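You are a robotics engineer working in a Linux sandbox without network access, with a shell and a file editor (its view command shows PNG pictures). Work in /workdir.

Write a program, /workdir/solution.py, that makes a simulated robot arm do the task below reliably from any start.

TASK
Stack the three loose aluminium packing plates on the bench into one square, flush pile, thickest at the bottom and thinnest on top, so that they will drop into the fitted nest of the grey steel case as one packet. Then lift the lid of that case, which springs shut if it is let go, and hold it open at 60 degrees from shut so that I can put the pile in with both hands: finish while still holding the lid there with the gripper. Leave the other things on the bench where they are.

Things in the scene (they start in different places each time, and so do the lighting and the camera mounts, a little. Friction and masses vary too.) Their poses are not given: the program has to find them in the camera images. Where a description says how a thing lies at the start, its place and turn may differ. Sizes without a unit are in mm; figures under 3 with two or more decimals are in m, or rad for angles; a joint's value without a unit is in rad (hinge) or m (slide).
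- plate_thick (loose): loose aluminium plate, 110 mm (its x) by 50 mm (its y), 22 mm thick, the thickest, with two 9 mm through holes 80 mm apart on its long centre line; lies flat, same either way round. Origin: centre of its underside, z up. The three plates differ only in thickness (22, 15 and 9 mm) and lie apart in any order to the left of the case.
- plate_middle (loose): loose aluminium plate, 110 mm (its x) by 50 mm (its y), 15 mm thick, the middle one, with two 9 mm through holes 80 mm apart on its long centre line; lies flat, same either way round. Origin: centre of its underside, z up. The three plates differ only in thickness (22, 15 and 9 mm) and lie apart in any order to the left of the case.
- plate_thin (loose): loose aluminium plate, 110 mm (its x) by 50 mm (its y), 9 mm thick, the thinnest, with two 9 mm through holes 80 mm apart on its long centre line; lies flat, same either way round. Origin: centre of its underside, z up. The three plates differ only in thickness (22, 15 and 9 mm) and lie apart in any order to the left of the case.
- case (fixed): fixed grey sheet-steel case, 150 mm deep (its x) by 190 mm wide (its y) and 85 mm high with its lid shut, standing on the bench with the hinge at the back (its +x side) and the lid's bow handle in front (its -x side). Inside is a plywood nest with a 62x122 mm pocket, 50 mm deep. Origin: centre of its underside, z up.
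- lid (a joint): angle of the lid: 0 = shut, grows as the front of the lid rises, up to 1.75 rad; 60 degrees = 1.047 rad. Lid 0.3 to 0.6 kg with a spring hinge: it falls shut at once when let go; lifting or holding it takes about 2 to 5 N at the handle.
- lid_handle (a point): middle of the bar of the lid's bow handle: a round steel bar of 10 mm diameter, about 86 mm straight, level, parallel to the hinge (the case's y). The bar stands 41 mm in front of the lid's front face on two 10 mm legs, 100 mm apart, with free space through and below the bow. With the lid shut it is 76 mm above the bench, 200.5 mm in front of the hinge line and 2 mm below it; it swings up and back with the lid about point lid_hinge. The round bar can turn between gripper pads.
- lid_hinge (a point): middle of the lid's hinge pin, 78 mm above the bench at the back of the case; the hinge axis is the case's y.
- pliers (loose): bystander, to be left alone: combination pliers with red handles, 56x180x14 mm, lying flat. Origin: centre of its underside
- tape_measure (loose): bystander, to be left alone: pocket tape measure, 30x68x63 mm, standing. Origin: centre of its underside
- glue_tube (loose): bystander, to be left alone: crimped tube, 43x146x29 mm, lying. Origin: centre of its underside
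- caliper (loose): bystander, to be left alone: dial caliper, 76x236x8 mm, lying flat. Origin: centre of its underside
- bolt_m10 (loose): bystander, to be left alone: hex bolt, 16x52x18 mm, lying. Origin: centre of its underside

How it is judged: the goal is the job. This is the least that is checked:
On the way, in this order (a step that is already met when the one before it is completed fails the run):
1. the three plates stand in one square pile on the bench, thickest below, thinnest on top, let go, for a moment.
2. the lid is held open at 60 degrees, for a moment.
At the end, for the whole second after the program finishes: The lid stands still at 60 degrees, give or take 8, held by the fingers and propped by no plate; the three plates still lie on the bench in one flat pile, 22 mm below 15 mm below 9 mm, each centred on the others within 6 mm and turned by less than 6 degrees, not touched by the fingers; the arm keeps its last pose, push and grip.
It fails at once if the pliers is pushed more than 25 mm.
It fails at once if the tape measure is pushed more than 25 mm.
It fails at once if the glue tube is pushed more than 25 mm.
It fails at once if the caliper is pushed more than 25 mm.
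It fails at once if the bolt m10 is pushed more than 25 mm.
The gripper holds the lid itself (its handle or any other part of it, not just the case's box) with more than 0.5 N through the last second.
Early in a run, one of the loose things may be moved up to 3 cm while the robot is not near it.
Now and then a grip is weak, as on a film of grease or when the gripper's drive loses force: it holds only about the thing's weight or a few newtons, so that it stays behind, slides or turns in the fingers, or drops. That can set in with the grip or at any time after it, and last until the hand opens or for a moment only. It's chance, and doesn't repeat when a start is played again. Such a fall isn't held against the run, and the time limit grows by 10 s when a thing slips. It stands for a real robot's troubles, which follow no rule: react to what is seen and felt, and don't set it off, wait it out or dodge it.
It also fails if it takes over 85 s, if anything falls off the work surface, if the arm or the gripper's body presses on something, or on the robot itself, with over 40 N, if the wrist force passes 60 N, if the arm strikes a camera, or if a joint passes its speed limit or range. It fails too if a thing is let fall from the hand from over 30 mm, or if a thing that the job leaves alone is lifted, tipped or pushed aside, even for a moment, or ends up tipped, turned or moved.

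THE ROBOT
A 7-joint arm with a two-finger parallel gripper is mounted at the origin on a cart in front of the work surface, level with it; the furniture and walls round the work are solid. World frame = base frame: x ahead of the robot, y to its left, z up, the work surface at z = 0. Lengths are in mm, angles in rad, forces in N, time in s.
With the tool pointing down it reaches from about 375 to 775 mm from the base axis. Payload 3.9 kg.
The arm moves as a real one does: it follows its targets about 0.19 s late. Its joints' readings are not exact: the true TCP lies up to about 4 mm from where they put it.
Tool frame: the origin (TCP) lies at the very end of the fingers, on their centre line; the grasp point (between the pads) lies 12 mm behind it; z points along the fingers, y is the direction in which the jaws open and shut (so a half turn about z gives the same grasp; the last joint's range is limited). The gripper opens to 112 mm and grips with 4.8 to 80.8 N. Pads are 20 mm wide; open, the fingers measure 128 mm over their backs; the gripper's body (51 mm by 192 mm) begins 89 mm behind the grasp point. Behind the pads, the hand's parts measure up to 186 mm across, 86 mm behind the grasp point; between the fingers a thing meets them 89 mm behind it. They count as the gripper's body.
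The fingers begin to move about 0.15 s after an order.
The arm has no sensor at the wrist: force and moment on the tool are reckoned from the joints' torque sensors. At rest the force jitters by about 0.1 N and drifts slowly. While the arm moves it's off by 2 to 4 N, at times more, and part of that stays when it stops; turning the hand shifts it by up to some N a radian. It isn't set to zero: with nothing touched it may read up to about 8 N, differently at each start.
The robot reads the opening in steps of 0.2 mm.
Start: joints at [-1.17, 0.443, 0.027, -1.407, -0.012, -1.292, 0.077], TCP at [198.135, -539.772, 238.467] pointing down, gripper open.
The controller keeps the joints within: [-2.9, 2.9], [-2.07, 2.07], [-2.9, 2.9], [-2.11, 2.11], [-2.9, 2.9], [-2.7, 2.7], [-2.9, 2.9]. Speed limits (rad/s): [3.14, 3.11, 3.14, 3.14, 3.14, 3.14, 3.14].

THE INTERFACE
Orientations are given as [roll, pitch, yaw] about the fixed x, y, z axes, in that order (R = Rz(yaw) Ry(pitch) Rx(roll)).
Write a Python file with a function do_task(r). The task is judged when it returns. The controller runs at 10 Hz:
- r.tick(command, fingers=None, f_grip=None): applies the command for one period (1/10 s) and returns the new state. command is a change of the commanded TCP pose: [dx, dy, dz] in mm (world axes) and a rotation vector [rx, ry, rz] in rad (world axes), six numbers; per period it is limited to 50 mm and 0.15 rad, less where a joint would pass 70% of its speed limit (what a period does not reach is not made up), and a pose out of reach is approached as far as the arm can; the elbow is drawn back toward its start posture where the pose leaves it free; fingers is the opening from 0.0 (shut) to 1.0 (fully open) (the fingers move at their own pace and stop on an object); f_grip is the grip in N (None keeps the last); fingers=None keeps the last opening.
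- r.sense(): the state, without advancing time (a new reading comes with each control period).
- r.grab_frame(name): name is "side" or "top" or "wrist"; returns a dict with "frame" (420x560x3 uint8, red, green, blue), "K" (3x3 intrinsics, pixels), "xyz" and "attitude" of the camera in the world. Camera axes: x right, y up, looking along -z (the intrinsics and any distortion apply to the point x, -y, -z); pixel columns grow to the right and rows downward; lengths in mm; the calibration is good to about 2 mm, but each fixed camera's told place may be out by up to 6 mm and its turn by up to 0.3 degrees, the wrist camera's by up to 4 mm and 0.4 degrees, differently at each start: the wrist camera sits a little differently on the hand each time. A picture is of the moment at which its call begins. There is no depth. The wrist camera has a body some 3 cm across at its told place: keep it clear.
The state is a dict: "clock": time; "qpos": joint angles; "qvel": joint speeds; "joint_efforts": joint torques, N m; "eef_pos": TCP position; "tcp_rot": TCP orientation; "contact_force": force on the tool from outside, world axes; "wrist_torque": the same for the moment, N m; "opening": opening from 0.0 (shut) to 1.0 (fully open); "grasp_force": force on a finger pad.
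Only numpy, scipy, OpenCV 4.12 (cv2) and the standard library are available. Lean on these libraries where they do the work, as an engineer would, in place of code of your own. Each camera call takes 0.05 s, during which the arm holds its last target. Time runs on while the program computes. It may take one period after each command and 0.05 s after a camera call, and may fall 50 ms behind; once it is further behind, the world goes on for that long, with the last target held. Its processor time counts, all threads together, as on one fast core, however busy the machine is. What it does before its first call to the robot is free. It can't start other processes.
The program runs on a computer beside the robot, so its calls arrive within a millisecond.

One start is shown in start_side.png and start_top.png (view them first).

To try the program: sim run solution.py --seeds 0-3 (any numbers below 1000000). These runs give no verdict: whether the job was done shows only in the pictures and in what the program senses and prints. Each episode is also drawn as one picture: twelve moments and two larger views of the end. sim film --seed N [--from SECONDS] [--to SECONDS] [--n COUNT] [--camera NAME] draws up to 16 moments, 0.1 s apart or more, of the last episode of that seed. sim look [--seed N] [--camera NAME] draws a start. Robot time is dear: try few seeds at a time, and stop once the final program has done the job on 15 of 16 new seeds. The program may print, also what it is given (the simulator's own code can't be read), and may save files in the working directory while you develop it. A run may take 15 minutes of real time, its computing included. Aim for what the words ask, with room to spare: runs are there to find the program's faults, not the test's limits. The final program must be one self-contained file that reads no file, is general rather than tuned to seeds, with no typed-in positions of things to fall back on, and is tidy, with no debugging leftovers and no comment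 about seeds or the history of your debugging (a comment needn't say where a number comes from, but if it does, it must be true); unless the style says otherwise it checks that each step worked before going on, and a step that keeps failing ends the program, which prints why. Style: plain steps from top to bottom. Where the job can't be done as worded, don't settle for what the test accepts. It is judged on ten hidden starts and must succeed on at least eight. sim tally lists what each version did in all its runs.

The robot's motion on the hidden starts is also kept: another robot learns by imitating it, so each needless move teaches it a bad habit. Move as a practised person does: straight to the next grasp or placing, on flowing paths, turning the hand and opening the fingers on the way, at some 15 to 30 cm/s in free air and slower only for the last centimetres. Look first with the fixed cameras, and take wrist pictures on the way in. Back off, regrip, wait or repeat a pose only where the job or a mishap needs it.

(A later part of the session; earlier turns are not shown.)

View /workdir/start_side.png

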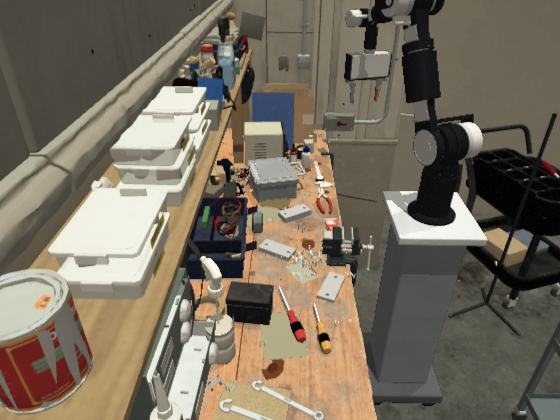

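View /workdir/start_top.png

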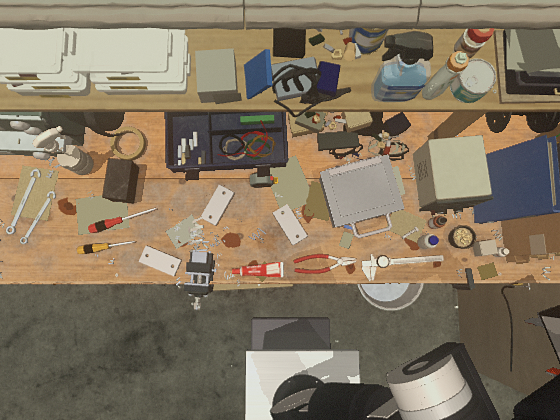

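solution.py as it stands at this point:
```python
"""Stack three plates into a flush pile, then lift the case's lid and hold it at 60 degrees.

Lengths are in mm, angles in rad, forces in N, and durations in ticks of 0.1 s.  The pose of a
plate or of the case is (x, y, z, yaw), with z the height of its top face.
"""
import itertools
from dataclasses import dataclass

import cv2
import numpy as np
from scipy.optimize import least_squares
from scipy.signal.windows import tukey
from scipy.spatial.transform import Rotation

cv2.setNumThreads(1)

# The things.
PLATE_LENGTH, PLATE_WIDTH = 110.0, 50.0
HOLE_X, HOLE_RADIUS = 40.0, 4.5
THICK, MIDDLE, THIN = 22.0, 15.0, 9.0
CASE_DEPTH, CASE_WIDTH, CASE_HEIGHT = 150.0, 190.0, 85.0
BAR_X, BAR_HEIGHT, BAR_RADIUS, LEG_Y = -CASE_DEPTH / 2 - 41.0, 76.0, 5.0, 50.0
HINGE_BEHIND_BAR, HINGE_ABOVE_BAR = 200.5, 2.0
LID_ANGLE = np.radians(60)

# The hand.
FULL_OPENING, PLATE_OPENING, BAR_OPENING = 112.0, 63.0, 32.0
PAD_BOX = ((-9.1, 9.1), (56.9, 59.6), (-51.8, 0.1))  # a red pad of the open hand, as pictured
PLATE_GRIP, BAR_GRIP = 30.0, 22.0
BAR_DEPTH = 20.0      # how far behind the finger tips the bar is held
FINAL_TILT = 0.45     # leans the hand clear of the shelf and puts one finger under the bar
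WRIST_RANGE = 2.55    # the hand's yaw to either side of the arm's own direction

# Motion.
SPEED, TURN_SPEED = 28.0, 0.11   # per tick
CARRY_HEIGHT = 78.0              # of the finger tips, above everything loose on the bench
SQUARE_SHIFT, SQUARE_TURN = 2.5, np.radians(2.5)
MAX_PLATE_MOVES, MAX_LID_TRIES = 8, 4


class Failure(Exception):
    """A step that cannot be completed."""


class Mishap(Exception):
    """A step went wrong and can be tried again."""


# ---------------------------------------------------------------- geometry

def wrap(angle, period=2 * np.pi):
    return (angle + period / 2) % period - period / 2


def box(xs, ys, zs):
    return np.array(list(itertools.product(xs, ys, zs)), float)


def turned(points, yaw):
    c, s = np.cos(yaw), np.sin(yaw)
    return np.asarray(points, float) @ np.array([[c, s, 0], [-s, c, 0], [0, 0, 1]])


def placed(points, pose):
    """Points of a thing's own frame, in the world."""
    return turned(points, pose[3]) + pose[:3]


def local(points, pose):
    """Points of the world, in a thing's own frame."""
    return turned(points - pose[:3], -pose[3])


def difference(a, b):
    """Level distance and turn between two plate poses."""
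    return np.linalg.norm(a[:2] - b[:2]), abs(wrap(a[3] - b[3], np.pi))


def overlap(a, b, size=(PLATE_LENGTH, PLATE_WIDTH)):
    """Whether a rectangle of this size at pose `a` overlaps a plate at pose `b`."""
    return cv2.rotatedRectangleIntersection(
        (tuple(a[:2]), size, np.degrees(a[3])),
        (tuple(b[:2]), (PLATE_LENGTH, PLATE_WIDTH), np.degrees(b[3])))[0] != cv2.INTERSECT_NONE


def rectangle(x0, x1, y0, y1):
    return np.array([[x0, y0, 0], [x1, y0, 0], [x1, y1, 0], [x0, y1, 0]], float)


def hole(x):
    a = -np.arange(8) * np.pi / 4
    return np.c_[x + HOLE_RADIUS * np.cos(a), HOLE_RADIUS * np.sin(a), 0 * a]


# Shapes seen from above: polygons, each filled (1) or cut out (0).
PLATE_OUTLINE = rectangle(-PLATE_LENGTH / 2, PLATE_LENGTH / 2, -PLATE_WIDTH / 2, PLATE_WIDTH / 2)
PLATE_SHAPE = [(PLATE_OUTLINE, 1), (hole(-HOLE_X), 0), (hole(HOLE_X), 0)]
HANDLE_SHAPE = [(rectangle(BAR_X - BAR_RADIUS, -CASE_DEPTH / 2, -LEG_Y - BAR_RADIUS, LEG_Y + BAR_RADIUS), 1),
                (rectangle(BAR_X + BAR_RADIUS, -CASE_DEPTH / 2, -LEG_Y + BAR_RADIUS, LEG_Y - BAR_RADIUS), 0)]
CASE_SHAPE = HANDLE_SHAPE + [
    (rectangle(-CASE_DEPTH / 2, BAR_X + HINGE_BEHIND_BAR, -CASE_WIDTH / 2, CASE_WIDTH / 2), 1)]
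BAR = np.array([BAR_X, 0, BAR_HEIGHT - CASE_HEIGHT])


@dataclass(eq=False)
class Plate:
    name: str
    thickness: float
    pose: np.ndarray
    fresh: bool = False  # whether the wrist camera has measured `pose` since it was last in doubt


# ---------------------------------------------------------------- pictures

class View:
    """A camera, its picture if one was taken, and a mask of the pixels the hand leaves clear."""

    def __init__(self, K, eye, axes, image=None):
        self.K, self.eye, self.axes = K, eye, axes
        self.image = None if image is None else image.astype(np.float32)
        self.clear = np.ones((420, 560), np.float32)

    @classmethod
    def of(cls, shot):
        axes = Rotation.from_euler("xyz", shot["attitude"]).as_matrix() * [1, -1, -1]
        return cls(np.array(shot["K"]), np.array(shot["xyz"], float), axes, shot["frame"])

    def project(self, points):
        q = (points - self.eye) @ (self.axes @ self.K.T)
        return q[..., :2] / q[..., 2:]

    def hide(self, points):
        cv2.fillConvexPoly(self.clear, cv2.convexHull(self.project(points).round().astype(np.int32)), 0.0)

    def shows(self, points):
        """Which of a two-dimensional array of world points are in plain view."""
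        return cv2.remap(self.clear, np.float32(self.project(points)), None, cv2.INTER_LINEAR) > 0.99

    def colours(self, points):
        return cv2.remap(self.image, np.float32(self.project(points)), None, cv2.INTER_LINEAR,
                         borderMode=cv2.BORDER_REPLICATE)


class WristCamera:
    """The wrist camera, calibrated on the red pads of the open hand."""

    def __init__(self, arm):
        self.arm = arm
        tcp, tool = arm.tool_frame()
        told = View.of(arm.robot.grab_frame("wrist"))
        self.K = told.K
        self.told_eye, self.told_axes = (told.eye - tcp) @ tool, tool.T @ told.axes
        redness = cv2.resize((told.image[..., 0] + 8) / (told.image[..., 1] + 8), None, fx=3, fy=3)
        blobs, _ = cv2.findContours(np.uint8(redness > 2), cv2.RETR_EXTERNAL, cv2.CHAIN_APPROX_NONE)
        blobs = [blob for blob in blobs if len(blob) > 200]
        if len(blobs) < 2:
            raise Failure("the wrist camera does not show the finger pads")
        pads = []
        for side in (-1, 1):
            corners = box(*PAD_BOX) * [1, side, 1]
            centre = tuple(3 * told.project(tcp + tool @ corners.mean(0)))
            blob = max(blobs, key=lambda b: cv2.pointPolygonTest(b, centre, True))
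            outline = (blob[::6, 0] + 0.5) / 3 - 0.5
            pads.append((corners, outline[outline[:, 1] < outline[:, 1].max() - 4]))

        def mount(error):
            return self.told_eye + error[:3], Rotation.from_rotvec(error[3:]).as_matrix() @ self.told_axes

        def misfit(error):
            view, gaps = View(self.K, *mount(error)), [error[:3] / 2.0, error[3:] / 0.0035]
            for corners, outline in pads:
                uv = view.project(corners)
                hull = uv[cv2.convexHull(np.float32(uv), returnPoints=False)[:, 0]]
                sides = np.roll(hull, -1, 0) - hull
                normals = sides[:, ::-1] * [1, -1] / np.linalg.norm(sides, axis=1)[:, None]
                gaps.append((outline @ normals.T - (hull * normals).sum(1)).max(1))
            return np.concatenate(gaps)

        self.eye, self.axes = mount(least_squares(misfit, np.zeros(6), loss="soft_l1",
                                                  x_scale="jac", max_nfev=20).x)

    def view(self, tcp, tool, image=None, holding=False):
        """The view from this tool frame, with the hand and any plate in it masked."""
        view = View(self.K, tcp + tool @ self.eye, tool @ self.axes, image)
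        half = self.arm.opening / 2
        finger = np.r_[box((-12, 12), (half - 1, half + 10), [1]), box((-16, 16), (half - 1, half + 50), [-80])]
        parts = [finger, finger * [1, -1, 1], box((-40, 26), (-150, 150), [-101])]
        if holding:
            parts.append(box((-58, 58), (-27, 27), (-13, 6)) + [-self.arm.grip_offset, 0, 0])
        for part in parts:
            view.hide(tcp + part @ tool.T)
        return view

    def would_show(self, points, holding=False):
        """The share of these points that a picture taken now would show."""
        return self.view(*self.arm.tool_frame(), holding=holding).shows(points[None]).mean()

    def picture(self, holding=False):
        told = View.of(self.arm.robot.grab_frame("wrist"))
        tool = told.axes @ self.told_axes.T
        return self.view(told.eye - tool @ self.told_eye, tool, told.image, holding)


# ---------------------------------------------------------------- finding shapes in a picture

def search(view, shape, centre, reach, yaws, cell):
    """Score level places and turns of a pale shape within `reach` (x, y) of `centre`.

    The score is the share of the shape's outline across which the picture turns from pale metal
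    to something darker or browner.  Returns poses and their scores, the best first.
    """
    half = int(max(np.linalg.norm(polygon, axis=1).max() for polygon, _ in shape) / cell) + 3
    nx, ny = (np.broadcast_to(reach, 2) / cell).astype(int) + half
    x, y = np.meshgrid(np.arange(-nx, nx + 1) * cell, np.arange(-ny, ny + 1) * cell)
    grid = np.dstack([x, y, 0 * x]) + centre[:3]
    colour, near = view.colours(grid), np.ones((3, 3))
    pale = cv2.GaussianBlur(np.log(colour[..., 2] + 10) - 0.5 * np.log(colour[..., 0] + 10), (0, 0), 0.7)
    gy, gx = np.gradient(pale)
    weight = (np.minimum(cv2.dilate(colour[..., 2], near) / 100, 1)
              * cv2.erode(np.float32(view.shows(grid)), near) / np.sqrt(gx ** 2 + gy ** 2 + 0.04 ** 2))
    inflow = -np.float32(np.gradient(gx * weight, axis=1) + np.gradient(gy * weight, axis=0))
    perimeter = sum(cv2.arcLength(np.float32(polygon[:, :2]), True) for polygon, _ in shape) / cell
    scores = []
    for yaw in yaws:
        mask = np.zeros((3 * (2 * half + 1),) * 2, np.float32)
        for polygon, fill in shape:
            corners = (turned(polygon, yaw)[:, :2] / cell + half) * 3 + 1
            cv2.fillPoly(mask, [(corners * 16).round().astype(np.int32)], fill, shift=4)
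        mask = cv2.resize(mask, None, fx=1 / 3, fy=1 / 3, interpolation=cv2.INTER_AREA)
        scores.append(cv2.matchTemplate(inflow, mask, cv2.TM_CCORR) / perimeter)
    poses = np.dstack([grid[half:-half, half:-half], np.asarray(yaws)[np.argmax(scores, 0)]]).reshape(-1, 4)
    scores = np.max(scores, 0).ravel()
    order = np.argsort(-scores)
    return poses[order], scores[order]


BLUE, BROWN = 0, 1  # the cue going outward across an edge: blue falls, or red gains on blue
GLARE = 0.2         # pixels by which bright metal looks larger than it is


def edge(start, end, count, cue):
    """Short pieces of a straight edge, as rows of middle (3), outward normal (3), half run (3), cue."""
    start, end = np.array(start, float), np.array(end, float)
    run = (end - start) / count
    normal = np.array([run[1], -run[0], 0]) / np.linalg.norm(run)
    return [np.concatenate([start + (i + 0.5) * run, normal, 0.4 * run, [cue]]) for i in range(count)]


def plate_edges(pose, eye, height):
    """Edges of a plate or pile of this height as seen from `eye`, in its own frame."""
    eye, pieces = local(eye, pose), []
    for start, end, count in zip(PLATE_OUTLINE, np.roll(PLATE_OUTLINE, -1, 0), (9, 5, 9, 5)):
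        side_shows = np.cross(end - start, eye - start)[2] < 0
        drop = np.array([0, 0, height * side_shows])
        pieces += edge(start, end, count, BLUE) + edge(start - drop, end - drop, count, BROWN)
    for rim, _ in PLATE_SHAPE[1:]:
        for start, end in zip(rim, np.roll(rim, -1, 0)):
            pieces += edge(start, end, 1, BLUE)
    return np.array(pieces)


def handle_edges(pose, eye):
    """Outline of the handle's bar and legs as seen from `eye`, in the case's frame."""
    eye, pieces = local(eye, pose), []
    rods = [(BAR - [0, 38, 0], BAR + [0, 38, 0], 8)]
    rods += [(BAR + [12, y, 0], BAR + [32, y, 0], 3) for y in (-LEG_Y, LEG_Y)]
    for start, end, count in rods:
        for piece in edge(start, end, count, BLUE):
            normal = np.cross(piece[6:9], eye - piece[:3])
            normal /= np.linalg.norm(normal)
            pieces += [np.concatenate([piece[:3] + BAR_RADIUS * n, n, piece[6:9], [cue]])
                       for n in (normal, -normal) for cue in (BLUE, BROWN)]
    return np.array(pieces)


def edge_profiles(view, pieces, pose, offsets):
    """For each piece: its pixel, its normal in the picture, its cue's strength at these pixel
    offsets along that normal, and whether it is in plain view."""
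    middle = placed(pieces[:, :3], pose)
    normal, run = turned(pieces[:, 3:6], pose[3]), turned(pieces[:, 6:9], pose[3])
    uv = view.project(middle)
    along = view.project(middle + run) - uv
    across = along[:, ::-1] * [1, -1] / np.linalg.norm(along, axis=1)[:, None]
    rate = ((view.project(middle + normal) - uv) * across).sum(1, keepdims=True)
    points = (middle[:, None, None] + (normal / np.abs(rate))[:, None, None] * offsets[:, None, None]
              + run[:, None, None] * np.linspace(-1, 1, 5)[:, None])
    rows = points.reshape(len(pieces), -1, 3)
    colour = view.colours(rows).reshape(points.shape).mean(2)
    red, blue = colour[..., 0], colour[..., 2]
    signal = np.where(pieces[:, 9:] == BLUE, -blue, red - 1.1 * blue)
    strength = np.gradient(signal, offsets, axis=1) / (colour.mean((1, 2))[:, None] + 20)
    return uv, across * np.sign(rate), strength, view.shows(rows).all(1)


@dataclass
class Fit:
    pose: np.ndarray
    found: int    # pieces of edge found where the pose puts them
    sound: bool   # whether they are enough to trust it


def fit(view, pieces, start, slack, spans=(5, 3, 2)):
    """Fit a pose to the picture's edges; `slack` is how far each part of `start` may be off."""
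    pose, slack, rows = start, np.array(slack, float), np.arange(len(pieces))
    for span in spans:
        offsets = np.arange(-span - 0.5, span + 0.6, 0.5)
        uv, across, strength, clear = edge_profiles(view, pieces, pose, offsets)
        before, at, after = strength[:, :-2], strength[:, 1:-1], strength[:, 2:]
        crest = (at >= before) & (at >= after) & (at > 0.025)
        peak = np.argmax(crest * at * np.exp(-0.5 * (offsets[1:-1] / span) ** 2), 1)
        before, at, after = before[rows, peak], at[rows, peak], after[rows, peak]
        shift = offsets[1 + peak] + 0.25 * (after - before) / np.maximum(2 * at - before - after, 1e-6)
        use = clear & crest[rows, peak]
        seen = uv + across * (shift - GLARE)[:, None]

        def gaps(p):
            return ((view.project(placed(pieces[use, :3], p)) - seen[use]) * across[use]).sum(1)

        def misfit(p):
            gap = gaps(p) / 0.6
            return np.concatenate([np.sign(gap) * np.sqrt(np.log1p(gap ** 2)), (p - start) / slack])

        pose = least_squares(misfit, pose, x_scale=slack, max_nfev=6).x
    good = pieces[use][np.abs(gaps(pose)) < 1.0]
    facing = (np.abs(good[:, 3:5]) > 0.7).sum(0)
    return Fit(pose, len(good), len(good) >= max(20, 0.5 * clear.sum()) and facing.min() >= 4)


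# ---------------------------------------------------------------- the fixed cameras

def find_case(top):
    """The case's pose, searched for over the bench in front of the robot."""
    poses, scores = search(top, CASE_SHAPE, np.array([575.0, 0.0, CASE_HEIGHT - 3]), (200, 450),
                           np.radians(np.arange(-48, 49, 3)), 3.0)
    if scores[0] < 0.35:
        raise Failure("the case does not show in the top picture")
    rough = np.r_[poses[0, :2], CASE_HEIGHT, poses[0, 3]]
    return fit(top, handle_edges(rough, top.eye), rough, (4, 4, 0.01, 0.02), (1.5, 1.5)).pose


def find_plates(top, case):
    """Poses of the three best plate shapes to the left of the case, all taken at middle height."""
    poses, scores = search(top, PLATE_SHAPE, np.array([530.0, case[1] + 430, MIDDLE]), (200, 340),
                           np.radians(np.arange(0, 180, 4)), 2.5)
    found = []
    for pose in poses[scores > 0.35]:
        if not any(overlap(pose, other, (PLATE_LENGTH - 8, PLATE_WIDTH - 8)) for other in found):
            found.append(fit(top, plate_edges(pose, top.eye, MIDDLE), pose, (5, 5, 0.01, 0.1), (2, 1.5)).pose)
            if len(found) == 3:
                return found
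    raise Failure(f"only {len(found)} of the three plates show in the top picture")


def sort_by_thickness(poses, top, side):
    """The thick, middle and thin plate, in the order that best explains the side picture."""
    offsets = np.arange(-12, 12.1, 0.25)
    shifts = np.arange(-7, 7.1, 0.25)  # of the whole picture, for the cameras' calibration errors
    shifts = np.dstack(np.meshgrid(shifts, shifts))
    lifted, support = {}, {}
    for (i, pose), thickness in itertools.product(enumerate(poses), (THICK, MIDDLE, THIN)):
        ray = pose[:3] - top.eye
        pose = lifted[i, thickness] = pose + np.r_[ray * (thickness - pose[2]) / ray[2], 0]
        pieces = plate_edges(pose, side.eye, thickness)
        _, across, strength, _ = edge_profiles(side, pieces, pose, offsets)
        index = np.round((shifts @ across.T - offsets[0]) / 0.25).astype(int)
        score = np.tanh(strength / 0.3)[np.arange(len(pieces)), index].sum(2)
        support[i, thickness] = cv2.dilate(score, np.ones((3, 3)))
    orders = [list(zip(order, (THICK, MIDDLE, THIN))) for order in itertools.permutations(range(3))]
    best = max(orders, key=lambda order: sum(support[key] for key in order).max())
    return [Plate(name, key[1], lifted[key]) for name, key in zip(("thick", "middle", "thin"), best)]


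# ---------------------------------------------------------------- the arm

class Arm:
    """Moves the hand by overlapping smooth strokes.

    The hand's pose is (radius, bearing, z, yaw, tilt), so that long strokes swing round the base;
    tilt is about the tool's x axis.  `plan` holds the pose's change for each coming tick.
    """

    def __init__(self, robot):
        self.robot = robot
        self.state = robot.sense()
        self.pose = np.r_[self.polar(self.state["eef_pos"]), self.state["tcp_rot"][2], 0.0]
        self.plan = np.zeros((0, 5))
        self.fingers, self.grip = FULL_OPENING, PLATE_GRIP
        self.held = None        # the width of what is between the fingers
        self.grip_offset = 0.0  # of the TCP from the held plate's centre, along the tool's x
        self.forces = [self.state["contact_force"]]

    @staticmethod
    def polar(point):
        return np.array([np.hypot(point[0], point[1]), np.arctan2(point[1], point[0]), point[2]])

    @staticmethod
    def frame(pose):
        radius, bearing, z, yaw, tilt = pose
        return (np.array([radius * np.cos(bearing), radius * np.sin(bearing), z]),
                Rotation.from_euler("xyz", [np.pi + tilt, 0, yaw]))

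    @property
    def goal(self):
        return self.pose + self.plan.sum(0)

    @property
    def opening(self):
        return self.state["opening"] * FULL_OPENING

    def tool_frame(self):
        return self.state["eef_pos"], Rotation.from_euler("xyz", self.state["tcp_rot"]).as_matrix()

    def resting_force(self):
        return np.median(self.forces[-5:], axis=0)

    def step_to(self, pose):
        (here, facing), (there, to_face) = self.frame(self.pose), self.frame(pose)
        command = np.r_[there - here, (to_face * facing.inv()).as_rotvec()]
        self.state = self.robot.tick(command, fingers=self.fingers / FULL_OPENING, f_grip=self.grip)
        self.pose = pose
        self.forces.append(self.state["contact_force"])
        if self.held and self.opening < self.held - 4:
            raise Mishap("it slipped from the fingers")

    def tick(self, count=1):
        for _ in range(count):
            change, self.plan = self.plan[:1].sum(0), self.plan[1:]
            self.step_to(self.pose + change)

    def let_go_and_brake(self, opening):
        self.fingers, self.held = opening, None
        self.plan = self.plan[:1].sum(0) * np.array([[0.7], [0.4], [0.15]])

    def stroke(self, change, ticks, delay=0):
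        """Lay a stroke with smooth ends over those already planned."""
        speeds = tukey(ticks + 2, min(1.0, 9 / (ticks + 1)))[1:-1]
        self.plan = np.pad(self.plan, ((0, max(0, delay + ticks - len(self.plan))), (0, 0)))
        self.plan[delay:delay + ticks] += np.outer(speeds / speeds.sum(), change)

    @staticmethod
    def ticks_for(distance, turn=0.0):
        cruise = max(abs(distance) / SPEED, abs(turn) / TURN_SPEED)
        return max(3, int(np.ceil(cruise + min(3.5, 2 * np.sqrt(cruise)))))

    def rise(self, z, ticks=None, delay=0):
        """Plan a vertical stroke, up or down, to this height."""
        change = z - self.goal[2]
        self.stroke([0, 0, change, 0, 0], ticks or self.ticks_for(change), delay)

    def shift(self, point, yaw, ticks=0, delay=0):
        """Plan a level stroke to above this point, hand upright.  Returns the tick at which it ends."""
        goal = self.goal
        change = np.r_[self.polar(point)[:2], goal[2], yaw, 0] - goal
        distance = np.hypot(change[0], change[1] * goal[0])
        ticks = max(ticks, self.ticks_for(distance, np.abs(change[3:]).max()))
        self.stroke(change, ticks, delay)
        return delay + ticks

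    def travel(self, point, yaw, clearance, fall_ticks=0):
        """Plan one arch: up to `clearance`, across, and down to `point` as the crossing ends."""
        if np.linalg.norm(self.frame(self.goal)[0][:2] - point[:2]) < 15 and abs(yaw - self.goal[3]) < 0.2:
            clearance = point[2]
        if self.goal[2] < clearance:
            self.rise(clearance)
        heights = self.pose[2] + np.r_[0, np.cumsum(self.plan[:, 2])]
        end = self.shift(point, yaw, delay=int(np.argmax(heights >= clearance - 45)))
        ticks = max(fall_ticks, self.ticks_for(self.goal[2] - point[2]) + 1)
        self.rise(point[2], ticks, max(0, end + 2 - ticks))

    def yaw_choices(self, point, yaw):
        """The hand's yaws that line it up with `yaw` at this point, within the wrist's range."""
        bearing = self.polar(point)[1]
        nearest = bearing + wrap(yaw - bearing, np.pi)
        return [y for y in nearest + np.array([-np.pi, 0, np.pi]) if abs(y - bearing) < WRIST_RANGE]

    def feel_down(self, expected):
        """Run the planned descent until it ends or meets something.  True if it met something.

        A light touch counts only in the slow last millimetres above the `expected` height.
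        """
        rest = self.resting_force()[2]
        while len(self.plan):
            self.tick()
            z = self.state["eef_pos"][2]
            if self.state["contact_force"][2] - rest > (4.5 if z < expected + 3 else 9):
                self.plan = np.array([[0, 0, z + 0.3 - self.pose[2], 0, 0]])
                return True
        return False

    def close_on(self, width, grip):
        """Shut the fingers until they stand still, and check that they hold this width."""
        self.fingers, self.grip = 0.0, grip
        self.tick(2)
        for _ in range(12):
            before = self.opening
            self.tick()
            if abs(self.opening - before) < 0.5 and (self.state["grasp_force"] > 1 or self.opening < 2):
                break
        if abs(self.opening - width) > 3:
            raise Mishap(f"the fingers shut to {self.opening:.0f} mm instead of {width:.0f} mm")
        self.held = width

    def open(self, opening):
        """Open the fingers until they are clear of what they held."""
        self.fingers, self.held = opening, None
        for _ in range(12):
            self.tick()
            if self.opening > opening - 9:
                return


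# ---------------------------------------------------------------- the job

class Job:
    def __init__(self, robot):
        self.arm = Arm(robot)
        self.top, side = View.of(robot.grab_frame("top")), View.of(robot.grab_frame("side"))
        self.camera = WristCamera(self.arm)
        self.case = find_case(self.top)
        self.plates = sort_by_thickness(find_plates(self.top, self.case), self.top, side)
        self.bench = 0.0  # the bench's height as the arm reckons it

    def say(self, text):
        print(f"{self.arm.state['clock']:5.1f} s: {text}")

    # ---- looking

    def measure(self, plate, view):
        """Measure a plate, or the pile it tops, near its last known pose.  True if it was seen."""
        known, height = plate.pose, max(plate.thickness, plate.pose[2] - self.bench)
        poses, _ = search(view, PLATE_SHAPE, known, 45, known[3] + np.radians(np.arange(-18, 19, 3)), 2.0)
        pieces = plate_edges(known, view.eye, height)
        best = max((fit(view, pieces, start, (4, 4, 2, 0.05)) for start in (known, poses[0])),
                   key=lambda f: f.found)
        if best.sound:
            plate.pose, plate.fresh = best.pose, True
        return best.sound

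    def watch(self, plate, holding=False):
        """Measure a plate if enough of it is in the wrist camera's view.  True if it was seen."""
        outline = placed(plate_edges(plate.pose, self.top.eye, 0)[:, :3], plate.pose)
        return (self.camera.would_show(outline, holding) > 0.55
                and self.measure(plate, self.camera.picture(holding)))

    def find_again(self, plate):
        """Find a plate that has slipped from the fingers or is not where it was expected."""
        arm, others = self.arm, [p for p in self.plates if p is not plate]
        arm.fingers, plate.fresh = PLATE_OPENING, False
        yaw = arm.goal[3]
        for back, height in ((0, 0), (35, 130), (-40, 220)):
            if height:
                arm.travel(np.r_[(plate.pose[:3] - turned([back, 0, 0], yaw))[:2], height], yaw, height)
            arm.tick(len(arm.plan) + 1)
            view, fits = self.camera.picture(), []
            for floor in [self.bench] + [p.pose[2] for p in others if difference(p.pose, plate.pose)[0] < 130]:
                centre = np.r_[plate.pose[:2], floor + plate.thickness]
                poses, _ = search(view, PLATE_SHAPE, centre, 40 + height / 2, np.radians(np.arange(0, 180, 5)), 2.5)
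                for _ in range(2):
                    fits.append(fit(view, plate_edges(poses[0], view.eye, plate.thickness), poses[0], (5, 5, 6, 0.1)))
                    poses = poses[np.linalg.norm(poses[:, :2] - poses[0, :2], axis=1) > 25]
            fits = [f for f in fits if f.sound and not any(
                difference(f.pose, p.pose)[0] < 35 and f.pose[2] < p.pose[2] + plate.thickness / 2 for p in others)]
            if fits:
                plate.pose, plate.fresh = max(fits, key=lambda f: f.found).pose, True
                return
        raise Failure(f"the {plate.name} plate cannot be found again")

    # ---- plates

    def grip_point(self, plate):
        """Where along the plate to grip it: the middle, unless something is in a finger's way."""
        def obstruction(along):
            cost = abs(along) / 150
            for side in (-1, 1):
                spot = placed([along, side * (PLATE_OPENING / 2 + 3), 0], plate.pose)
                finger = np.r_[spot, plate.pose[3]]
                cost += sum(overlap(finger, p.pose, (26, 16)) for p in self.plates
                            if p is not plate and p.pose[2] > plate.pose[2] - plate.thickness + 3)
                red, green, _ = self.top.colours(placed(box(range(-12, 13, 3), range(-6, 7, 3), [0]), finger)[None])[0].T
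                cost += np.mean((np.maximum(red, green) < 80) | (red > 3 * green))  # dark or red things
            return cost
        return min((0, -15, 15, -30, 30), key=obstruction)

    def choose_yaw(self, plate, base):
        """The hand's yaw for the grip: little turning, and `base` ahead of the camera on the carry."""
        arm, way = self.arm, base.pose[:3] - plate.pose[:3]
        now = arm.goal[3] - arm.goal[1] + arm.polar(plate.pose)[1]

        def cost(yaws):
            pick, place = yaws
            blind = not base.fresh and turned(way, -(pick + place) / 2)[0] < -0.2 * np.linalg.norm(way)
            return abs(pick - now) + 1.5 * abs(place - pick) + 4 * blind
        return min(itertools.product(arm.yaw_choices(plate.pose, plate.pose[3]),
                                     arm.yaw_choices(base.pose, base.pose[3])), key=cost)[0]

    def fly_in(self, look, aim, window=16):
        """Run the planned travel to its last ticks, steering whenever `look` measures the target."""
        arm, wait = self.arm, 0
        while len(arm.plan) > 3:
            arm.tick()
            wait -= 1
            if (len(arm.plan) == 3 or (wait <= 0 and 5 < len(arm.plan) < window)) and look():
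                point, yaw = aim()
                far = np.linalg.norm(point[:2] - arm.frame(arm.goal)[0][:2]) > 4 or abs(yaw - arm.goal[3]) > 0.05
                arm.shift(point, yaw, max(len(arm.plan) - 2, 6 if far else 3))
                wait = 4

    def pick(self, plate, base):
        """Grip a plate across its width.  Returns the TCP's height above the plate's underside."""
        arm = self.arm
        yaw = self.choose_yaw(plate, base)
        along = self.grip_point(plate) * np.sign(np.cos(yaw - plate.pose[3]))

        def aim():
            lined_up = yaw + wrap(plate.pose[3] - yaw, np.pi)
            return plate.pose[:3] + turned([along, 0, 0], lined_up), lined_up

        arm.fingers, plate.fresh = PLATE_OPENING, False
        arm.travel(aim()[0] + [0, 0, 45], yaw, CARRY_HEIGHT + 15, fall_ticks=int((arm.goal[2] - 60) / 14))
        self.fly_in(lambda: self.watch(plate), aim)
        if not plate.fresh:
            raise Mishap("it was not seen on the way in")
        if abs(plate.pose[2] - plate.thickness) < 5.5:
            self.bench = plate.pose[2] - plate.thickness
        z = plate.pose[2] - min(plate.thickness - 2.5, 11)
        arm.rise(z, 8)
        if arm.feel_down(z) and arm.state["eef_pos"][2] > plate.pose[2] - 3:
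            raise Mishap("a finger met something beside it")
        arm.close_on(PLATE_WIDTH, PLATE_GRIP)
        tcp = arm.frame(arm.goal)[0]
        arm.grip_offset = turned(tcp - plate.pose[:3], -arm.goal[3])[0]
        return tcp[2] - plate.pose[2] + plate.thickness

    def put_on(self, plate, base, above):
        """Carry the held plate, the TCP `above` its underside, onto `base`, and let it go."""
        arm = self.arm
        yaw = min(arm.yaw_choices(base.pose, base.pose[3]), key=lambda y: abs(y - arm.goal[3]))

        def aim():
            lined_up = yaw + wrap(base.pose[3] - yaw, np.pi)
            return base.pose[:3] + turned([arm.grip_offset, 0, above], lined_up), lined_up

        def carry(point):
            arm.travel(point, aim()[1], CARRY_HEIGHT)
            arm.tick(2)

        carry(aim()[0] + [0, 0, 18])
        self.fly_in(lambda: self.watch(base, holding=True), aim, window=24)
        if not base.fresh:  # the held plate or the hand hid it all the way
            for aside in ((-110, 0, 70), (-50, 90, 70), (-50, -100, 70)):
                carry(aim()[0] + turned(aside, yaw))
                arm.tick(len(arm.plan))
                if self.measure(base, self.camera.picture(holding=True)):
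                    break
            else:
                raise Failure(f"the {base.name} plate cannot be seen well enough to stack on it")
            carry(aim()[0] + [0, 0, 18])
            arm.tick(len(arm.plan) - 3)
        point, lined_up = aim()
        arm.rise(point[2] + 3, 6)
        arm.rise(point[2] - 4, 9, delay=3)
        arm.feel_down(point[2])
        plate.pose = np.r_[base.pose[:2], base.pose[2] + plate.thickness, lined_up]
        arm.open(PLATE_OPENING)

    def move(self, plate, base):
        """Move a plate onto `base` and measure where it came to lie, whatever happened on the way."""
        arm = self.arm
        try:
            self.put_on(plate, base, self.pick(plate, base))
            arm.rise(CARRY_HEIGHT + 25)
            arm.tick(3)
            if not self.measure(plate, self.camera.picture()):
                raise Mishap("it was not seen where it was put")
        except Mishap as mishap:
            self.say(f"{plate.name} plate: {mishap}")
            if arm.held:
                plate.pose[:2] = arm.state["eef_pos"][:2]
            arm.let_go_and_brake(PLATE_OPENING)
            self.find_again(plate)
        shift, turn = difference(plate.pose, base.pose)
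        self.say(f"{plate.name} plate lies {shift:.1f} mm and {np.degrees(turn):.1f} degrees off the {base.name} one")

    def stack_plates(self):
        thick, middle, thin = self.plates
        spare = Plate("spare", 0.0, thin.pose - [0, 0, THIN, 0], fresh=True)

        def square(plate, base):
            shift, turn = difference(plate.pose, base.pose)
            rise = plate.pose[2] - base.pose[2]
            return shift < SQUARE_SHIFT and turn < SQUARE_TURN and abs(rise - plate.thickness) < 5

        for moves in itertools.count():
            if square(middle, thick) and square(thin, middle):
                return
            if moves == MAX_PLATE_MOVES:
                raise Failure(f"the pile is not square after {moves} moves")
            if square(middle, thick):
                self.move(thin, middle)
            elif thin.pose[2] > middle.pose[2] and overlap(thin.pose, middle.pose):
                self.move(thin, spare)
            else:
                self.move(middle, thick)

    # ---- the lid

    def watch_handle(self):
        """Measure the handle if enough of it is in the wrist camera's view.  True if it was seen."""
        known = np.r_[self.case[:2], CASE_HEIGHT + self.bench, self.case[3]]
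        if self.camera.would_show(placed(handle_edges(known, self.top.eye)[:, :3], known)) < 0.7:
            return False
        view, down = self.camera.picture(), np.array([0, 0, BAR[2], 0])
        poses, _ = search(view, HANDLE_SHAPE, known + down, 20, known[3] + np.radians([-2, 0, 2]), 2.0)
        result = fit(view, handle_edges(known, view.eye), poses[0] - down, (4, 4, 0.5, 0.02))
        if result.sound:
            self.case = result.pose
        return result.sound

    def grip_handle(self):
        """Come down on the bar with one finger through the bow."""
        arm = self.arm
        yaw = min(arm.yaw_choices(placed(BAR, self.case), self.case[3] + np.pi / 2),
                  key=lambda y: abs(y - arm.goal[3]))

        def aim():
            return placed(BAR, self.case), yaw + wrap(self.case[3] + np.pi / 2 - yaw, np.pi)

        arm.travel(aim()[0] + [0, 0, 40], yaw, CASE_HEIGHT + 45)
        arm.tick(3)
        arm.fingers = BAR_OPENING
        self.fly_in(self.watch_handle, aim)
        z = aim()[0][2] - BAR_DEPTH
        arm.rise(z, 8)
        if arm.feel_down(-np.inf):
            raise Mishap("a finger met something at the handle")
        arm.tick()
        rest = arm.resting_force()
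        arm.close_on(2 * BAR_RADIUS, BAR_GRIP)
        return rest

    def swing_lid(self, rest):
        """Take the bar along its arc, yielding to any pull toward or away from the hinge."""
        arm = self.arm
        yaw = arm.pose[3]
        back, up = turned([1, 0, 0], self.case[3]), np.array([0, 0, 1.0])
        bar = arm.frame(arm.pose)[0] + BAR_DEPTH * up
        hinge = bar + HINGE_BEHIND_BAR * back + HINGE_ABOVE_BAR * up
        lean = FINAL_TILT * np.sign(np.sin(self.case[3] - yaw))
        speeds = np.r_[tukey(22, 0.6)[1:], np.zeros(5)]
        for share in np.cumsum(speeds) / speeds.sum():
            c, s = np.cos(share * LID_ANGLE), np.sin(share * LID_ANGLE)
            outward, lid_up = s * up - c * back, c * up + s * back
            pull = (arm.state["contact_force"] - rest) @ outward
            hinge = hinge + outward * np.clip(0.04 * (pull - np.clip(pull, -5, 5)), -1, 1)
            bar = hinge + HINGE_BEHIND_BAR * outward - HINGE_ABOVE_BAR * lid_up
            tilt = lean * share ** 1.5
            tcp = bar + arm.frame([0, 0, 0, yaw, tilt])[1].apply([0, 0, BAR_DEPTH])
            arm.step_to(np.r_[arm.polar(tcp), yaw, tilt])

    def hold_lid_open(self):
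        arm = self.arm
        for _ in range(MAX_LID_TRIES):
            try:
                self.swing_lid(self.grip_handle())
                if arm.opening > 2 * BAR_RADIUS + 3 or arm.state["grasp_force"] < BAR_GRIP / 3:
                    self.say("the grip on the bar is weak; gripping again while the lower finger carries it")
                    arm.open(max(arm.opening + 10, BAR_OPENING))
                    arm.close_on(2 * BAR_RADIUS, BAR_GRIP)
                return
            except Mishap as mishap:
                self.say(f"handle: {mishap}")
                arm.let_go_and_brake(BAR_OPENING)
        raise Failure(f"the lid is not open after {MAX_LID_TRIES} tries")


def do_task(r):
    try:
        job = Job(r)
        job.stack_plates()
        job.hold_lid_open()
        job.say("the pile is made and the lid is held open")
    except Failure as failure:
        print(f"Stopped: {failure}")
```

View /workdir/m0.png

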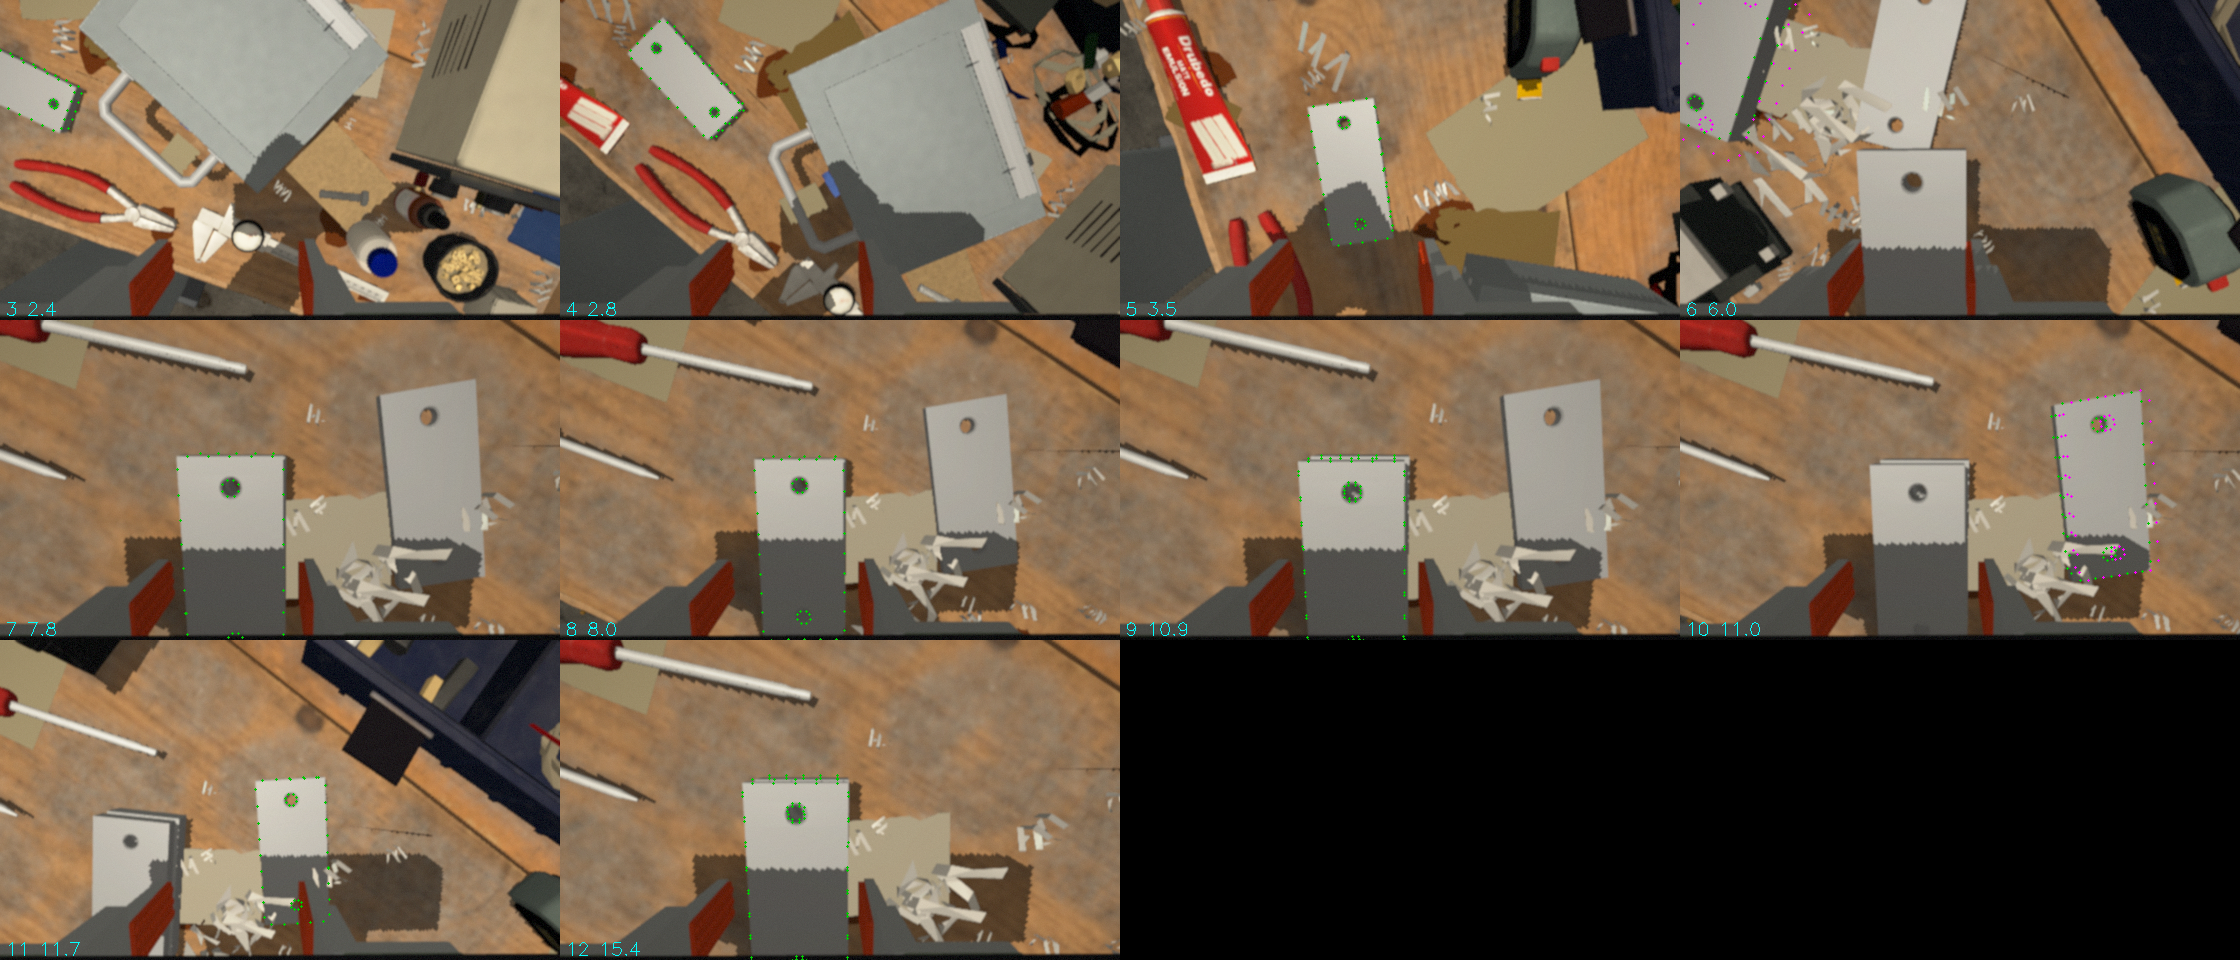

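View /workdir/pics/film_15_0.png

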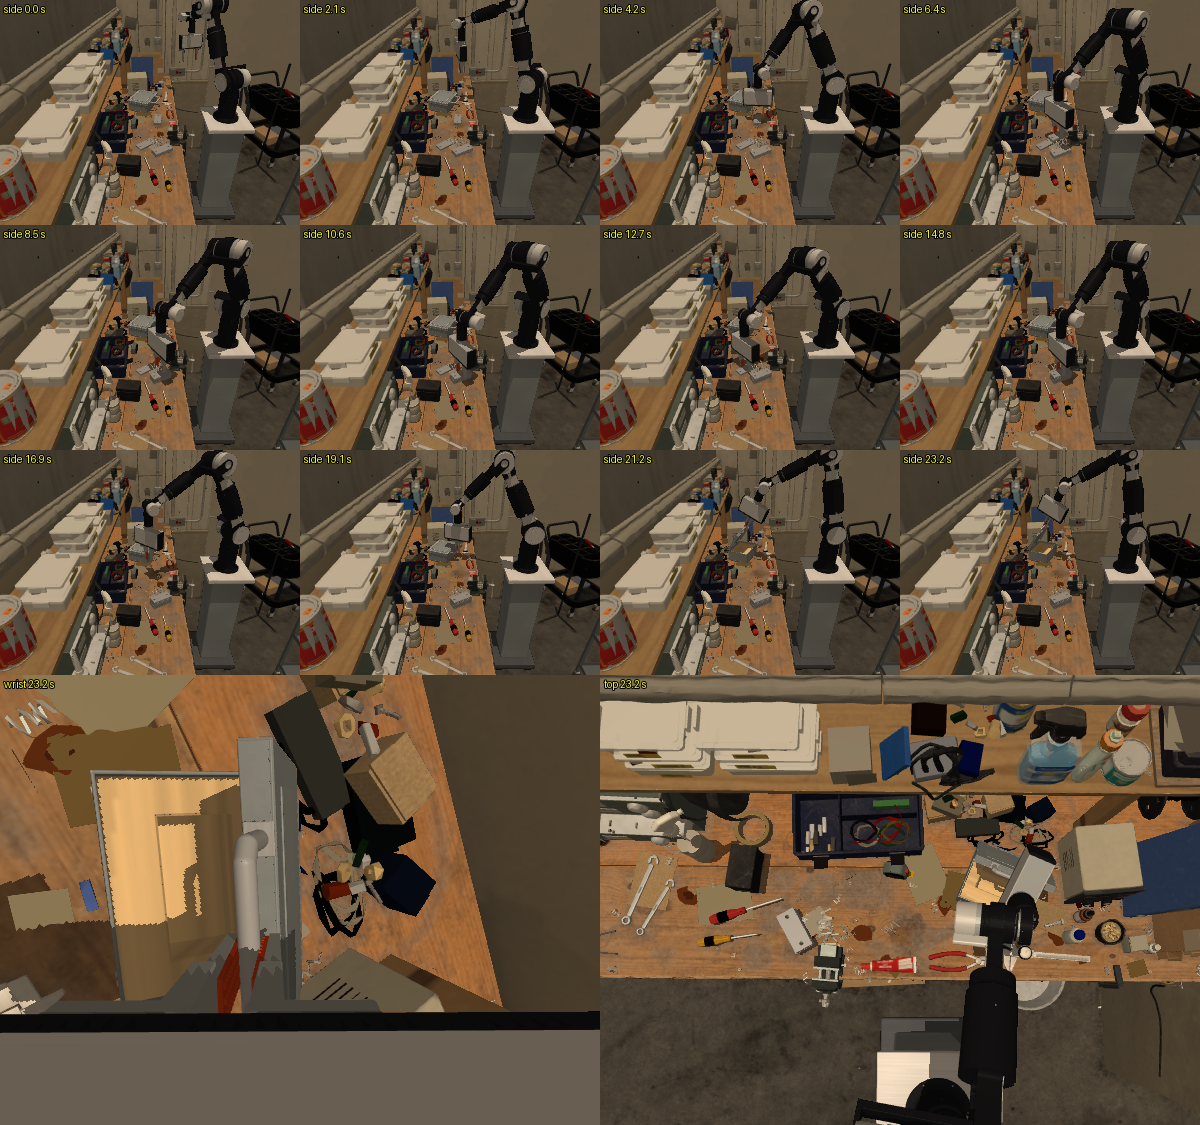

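```bash
cd /workdir; python3 - <<'E'
s=open('solution.py').read()
def rep(a,b):
    global s
    assert s.count(a)==1,(a,s.count(a)); s=s.replace(a,b)
def between(a,b,new):
    global s
    i=s.index(a);j=s.index(b,i); s=s[:i]+new+s[j:]
rep("FULL_OPENING, PLATE_OPENING, BAR_OPENING = 112.0, 63.0, 32.0","FULL_OPENING, PLATE_OPENING, RELEASE_OPENING, BAR_OPENING = 112.0, 64.0, 72.0, 34.0")
rep("30.0, 22.0\nBAR_DEPTH = 20.0      # how far behind the finger tips the bar is held","30.0, 16.0\nBAR_DEPTH = 24.0      # how far behind the finger tips the bar is taken")
rep("CARRY_HEIGHT = 78.0 ","LAG = 2                          # ticks by which the arm follows its targets\nCARRY_HEIGHT = 95.0 ")
rep("2.5, np.radians(2.5)","3.0, np.radians(2.5)")
between("    def view(self, tcp","# ---------------------------------------------------------------- finding",'''    def view(self, tcp, tool, image=None):
        """The view from this tool frame, with the hand masked."""
        view = View(self.K, tcp + tool @ self.eye, tool @ self.axes, image)
        half = self.arm.opening / 2
        finger = np.r_[box((-12, 12), (half - 1, half + 10), [1]), box((-16, 16), (half - 1, half + 50), [-80])]
        for part in (finger, finger * [1, -1, 1], box((-40, 26), (-150, 150), [-101])):
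            view.hide(tcp + part @ tool.T)
        return view

    def picture(self):
        """Take a picture.  Returns its view and the hand's (x, y, z, yaw) at that moment."""
        told = View.of(self.arm.robot.grab_frame("wrist"))
        tool = told.axes @ self.told_axes.T
        tcp = told.eye - tool @ self.told_eye
        return self.view(tcp, tool, told.image), np.r_[tcp, np.arctan2(tool[1, 0], tool[0, 0])]

    def prospects(self, points, load=None):
        """The share of `points` in view now and after each planned tick, and the worth of that view.

        `load` is the pose, relative to the hand, of a plate that it holds.
        """
        shares, worths = [], []
        for pose in self.arm.course():
            tcp, facing = self.arm.frame(pose)
            view = self.view(tcp, facing.as_matrix())
            if load is not None:
                view.hide(placed(placed(PLATE_BULK, load), np.r_[tcp, pose[3]]))
            shares.append(view.shows(points[None]).mean())
            worths.append(shares[-1] / (250 + np.linalg.norm(points.mean(0) - tcp)))
        return np.array(shares), np.array(worths)


''')
rep("BAR = np.array([BAR_X","PLATE_BULK = box((-57, 57), (-27, 27), (-MIDDLE, 0))  # what a held plate hides\nBAR = np.array([BAR_X")
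rep("        self.grip_offset = 0.0  # of the TCP from the held plate's centre, along the tool's x\n","        self.trail = [self.pose] * LAG\n")
rep("        self.pose = pose\n","        self.trail, self.pose = self.trail[1:] + [self.pose], pose\n")
rep("    def resting_force(self):",'''    def course(self):
        """Where the hand is now and will be after each planned tick."""
        return np.vstack([self.trail, self.pose, self.pose + np.cumsum(self.plan, 0)])[:len(self.plan) + 1]

    def resting_force(self):''')
between("    def measure(self","    def find_again",'''    def measure(self, plate, view, height_slack=2.0):
        """Measure a plate, or the pile it tops, near its last known pose.  True if it was seen."""
        known, height = plate.pose, max(plate.thickness, plate.pose[2] - self.bench)
        poses, _ = search(view, PLATE_SHAPE, known, 45, known[3] + np.radians(np.arange(-18, 19, 3)), 2.0)
        pieces = plate_edges(known, view.eye, height)
        best = max((fit(view, pieces, start, (4, 4, height_slack, 0.05)) for start in (known, poses[0])),
                   key=lambda f: f.found)
        if best.sound:
            plate.pose, plate.fresh = best.pose, True
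        return best.sound

    def fly_in(self, points, look, aim, load=None):
        """Run the planned travel to its last ticks, steering by pictures of the target's `points`.

        `look` is called when the target first comes into full view, and again at the best view.
        If it has not seen the target by then, it gets a last chance as the hand arrives.
        """
        arm, seen, looked, worths = self.arm, False, False, []
        while len(arm.plan) > (3 if seen else 0):
            arm.tick()
            if len(worths) != len(arm.plan) + 1:
                shares, worths = self.camera.prospects(points(), load)
            best = worths[0] >= worths[:max(1, len(worths) - 3)].max()
            first = not looked and shares[0] > 0.9 and len(arm.plan) < 18
            if first or (best and shares[0] > 0.4 and not (seen and worths[0] < 1.1 * used)):
                looked = True
                if look():
                    seen, used = True, worths[0]
                    point, yaw = aim()
                    far = np.linalg.norm(point[:2] - arm.frame(arm.goal)[0][:2]) > 4 or abs(yaw - arm.goal[3]) > 0.05
                    arm.shift(point, yaw, max(len(arm.plan) - 2, 6 if far else 3))
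            shares, worths = shares[1:], worths[1:]
        return seen

''')
rep("arm, seen, looked, worths = self.arm, False, False, []","arm, seen, looked, used, worths = self.arm, False, False, 0.0, []")
rep("not (seen and worths[0] < 1.1 * used))","worths[0] > 1.1 * used)")
rep("view, fits = self.camera.picture(), []","view, fits = self.camera.picture()[0], []")
between("    def fly_in(self, look","    def move(self",'''    def pick(self, plate, base):
        """Grip a plate across its width.  Returns its pose relative to the hand."""
        arm = self.arm
        yaw = self.choose_yaw(plate, base)
        along = self.grip_point(plate) * np.sign(np.cos(yaw - plate.pose[3]))

        def aim():
            lined_up = yaw + wrap(plate.pose[3] - yaw, np.pi)
            return plate.pose[:3] + turned([along, 0, 0], lined_up), lined_up

        arm.fingers = PLATE_OPENING
        arm.travel(aim()[0] + [0, 0, 45], yaw, CARRY_HEIGHT, fall_ticks=int((arm.goal[2] - 60) / 14))
        if not self.fly_in(plate.outline, lambda: self.measure(plate, self.camera.picture()[0]), aim):
            raise Mishap("it was not seen on the way in")
        error = plate.pose[2] - plate.thickness - self.bench
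        if abs(error) < 6.5 and not base.fresh:  # the first close look tells the bench's height
            self.bench += error
            base.pose[2] = self.bench + base.thickness
        z = plate.pose[2] - min(plate.thickness - 2.5, 11)
        arm.rise(z, 9)
        if arm.feel_down(z) and arm.state["eef_pos"][2] > plate.pose[2] - 3:
            raise Mishap("a finger met something beside it")
        arm.close_on(PLATE_WIDTH, PLATE_GRIP)
        x, _, z = turned(plate.pose[:3] - arm.state["eef_pos"], -arm.goal[3])
        return np.array([x, 0, z, 0])

    def put_on(self, plate, base, load):
        """Carry the plate, held at `load` relative to the hand, onto `base` and let it go."""
        arm = self.arm
        yaw = min(arm.yaw_choices(base.pose, base.pose[3]), key=lambda y: abs(y - arm.goal[3]))

        def aim():
            lined_up = yaw + wrap(base.pose[3] - load[3] - yaw, np.pi)
            return base.pose[:3] + [0, 0, plate.thickness] - turned(load[:3], lined_up), lined_up

        def look():
            view, hand = self.camera.picture()
            held = np.r_[placed(load[:3], hand), hand[3] + load[3]]
            held = fit(view, plate_edges(held, view.eye, plate.thickness), held, (4, 1, 2, 0.01), (9, 3, 2))
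            if held.sound:
                print('load',load,local(held.pose[:3], hand),held.pose[3]-hand[3]) #DBG
                load[:] = np.r_[local(held.pose[:3], hand), held.pose[3] - hand[3]]
            view.hide(placed(placed(PLATE_BULK, load), hand))
            return self.measure(base, view, height_slack=0.3) or base.fresh

        arm.travel(aim()[0] + [0, 0, 22], yaw, CARRY_HEIGHT)
        self.fly_in(base.outline, look, aim, load)
        if not base.fresh:  # the hand or its load hid the base all the way
            for aside in ((-90, 0, 110), (-40, 90, 90), (-40, -100, 90)):
                arm.travel(aim()[0] + turned(aside, yaw), yaw, CARRY_HEIGHT)
                arm.tick(len(arm.plan))
                if look():
                    break
            else:
                raise Failure(f"the {base.name} plate cannot be seen well enough to stack on it")
            arm.travel(aim()[0] + [0, 0, 22], aim()[1], CARRY_HEIGHT)
            arm.tick(len(arm.plan) - 3)
        point, lined_up = aim()
        arm.rise(point[2] + 5, 6)
        arm.rise(point[2] - 5, 11, delay=3)
        t=arm.feel_down(point[2])
        print('place',t,arm.state['eef_pos']-point,arm.state['contact_force'][2]-arm.resting_force()[2]) #DBG
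        plate.pose = np.r_[base.pose[:2], base.pose[2] + plate.thickness, lined_up]
        arm.open(RELEASE_OPENING)

''')
rep("if self.opening > opening - 9:","if self.opening > opening - 14:")
rep('''            arm.rise(CARRY_HEIGHT + 25)
            arm.tick(3)
            if not self.measure(plate, self.camera.picture()):''','''            arm.rise(CARRY_HEIGHT + 25, 7)
            arm.tick(4)
            if not self.measure(plate, self.camera.picture()[0]):''')
rep('''since it was last in doubt
''','''on the way to it

    def outline(self):
        return placed(np.linspace(PLATE_OUTLINE, np.roll(PLATE_OUTLINE, -1, 0), 7)[1:].reshape(-1, 3), self.pose)
''')
rep("measured `pose` on the way to it","measured `pose`")
between("    def watch_handle(self)","        poses, _ = search(view, HANDLE",'''    def measure_handle(self):
        """Measure the handle with the wrist camera.  True if it was seen."""
        known = np.r_[self.case[:2], CASE_HEIGHT + self.bench, self.case[3]]
        view, down = self.camera.picture()[0], np.array([0, 0, BAR[2], 0])
''')
rep('''        self.fly_in(self.watch_handle, aim)
''','''        if not self.fly_in(lambda: placed(handle_edges(self.case, self.top.eye)[:, :3], self.case),
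                           self.measure_handle, aim):
            self.say("the wrist camera did not make out the handle; going by the top picture")
''')
rep("tukey(22, 0.6)[1:]","tukey(26, 0.6)[1:]")
rep("0.04 * (pull - np.clip(pull, -5, 5)), -1, 1)","0.04 * (pull - np.clip(pull, -4, 4)), -1.5, 1.5)")
rep("            tcp = bar + arm.frame([0, 0, 0, yaw, tilt])[1].apply([0, 0, BAR_DEPTH])","""            depth = BAR_DEPTH - BAR_RADIUS * (share * LID_ANGLE + abs(tilt))  # it rolls on the lower pad
            tcp = bar + arm.frame([0, 0, 0, yaw, tilt])[1].apply([0, 0, depth])""")
rep("arm.rise(z, 8)\n        if arm.feel_down(-np","arm.rise(z, 9)\n        if arm.feel_down(-np")
open('solution.py','w').write(s)
E
cat solution.py hook.py > dev.py; sim run dev.py --seeds 0,8,11
```

```text
seed 0: ran (22.02 s, 0.17 s of it while the program computed)
  peaks (forces smoothed over 0.04 s; joint_speed as a share of its limit): {'wrist_N': 17.93, 'joint_speed': 0.41}
  printed:
    load [ 0.746593   0.        10.8077677  0.       ] [ 1.01645254 -0.41742045 10.33118273] 0.001737649943350128
    place True [ 0.83642147 -0.86718985 -0.19055132] 15.55610893026832
      8.6 s: middle plate lies 1.3 mm and 0.1 degrees off the thick one
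    load [0.19327297 0.         5.42930774 0.        ] [-0.85384638 -0.49358121  6.5723603 ] 0.00016619957216745807
    place True [ 0.6076077  -1.10996965  0.54044705] 14.992831422655357
     13.7 s: thin plate lies 1.4 mm and 0.1 degrees off the middle one
     20.6 s: the pile is made and the lid is held open
    data/r_104351.pkl
seed 8: stopped at 5.70 s: the force at the wrist passed 60 N (5.7 s, 0.17 s of it while the program computed)
  peaks (forces smoothed over 0.04 s; joint_speed as a share of its limit): {'wrist_N': 60.09, 'joint_speed': 0.17}
  printed:
    data/r_98505.pkl
seed 11: stopped at 16.49 s: the force at the wrist passed 60 N (16.49 s, 0.17 s of it while the program computed)
  peaks (forces smoothed over 0.04 s; joint_speed as a share of its limit): {'wrist_N': 60.04, 'joint_speed': 0.23}
  printed:
    place True [-0.56790128 -0.95404819 -0.2988457 ] 15.030210576500064
      8.5 s: middle plate lies 0.8 mm and 0.1 degrees off the thick one
    place True [ 0.21232787 -0.28114412 -1.17545639] 4.923246234342287
     14.9 s: thin plate lies 3.9 mm and 0.1 degrees off the middle one
    data/r_90574.pkl
seed 0 drawn, picture: /workdir/pics/film_18_0.png
seed 8 drawn, picture: /workdir/pics/film_18_8.png
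seed 11 drawn, picture: /workdir/pics/film_18_11.png
3 run
```

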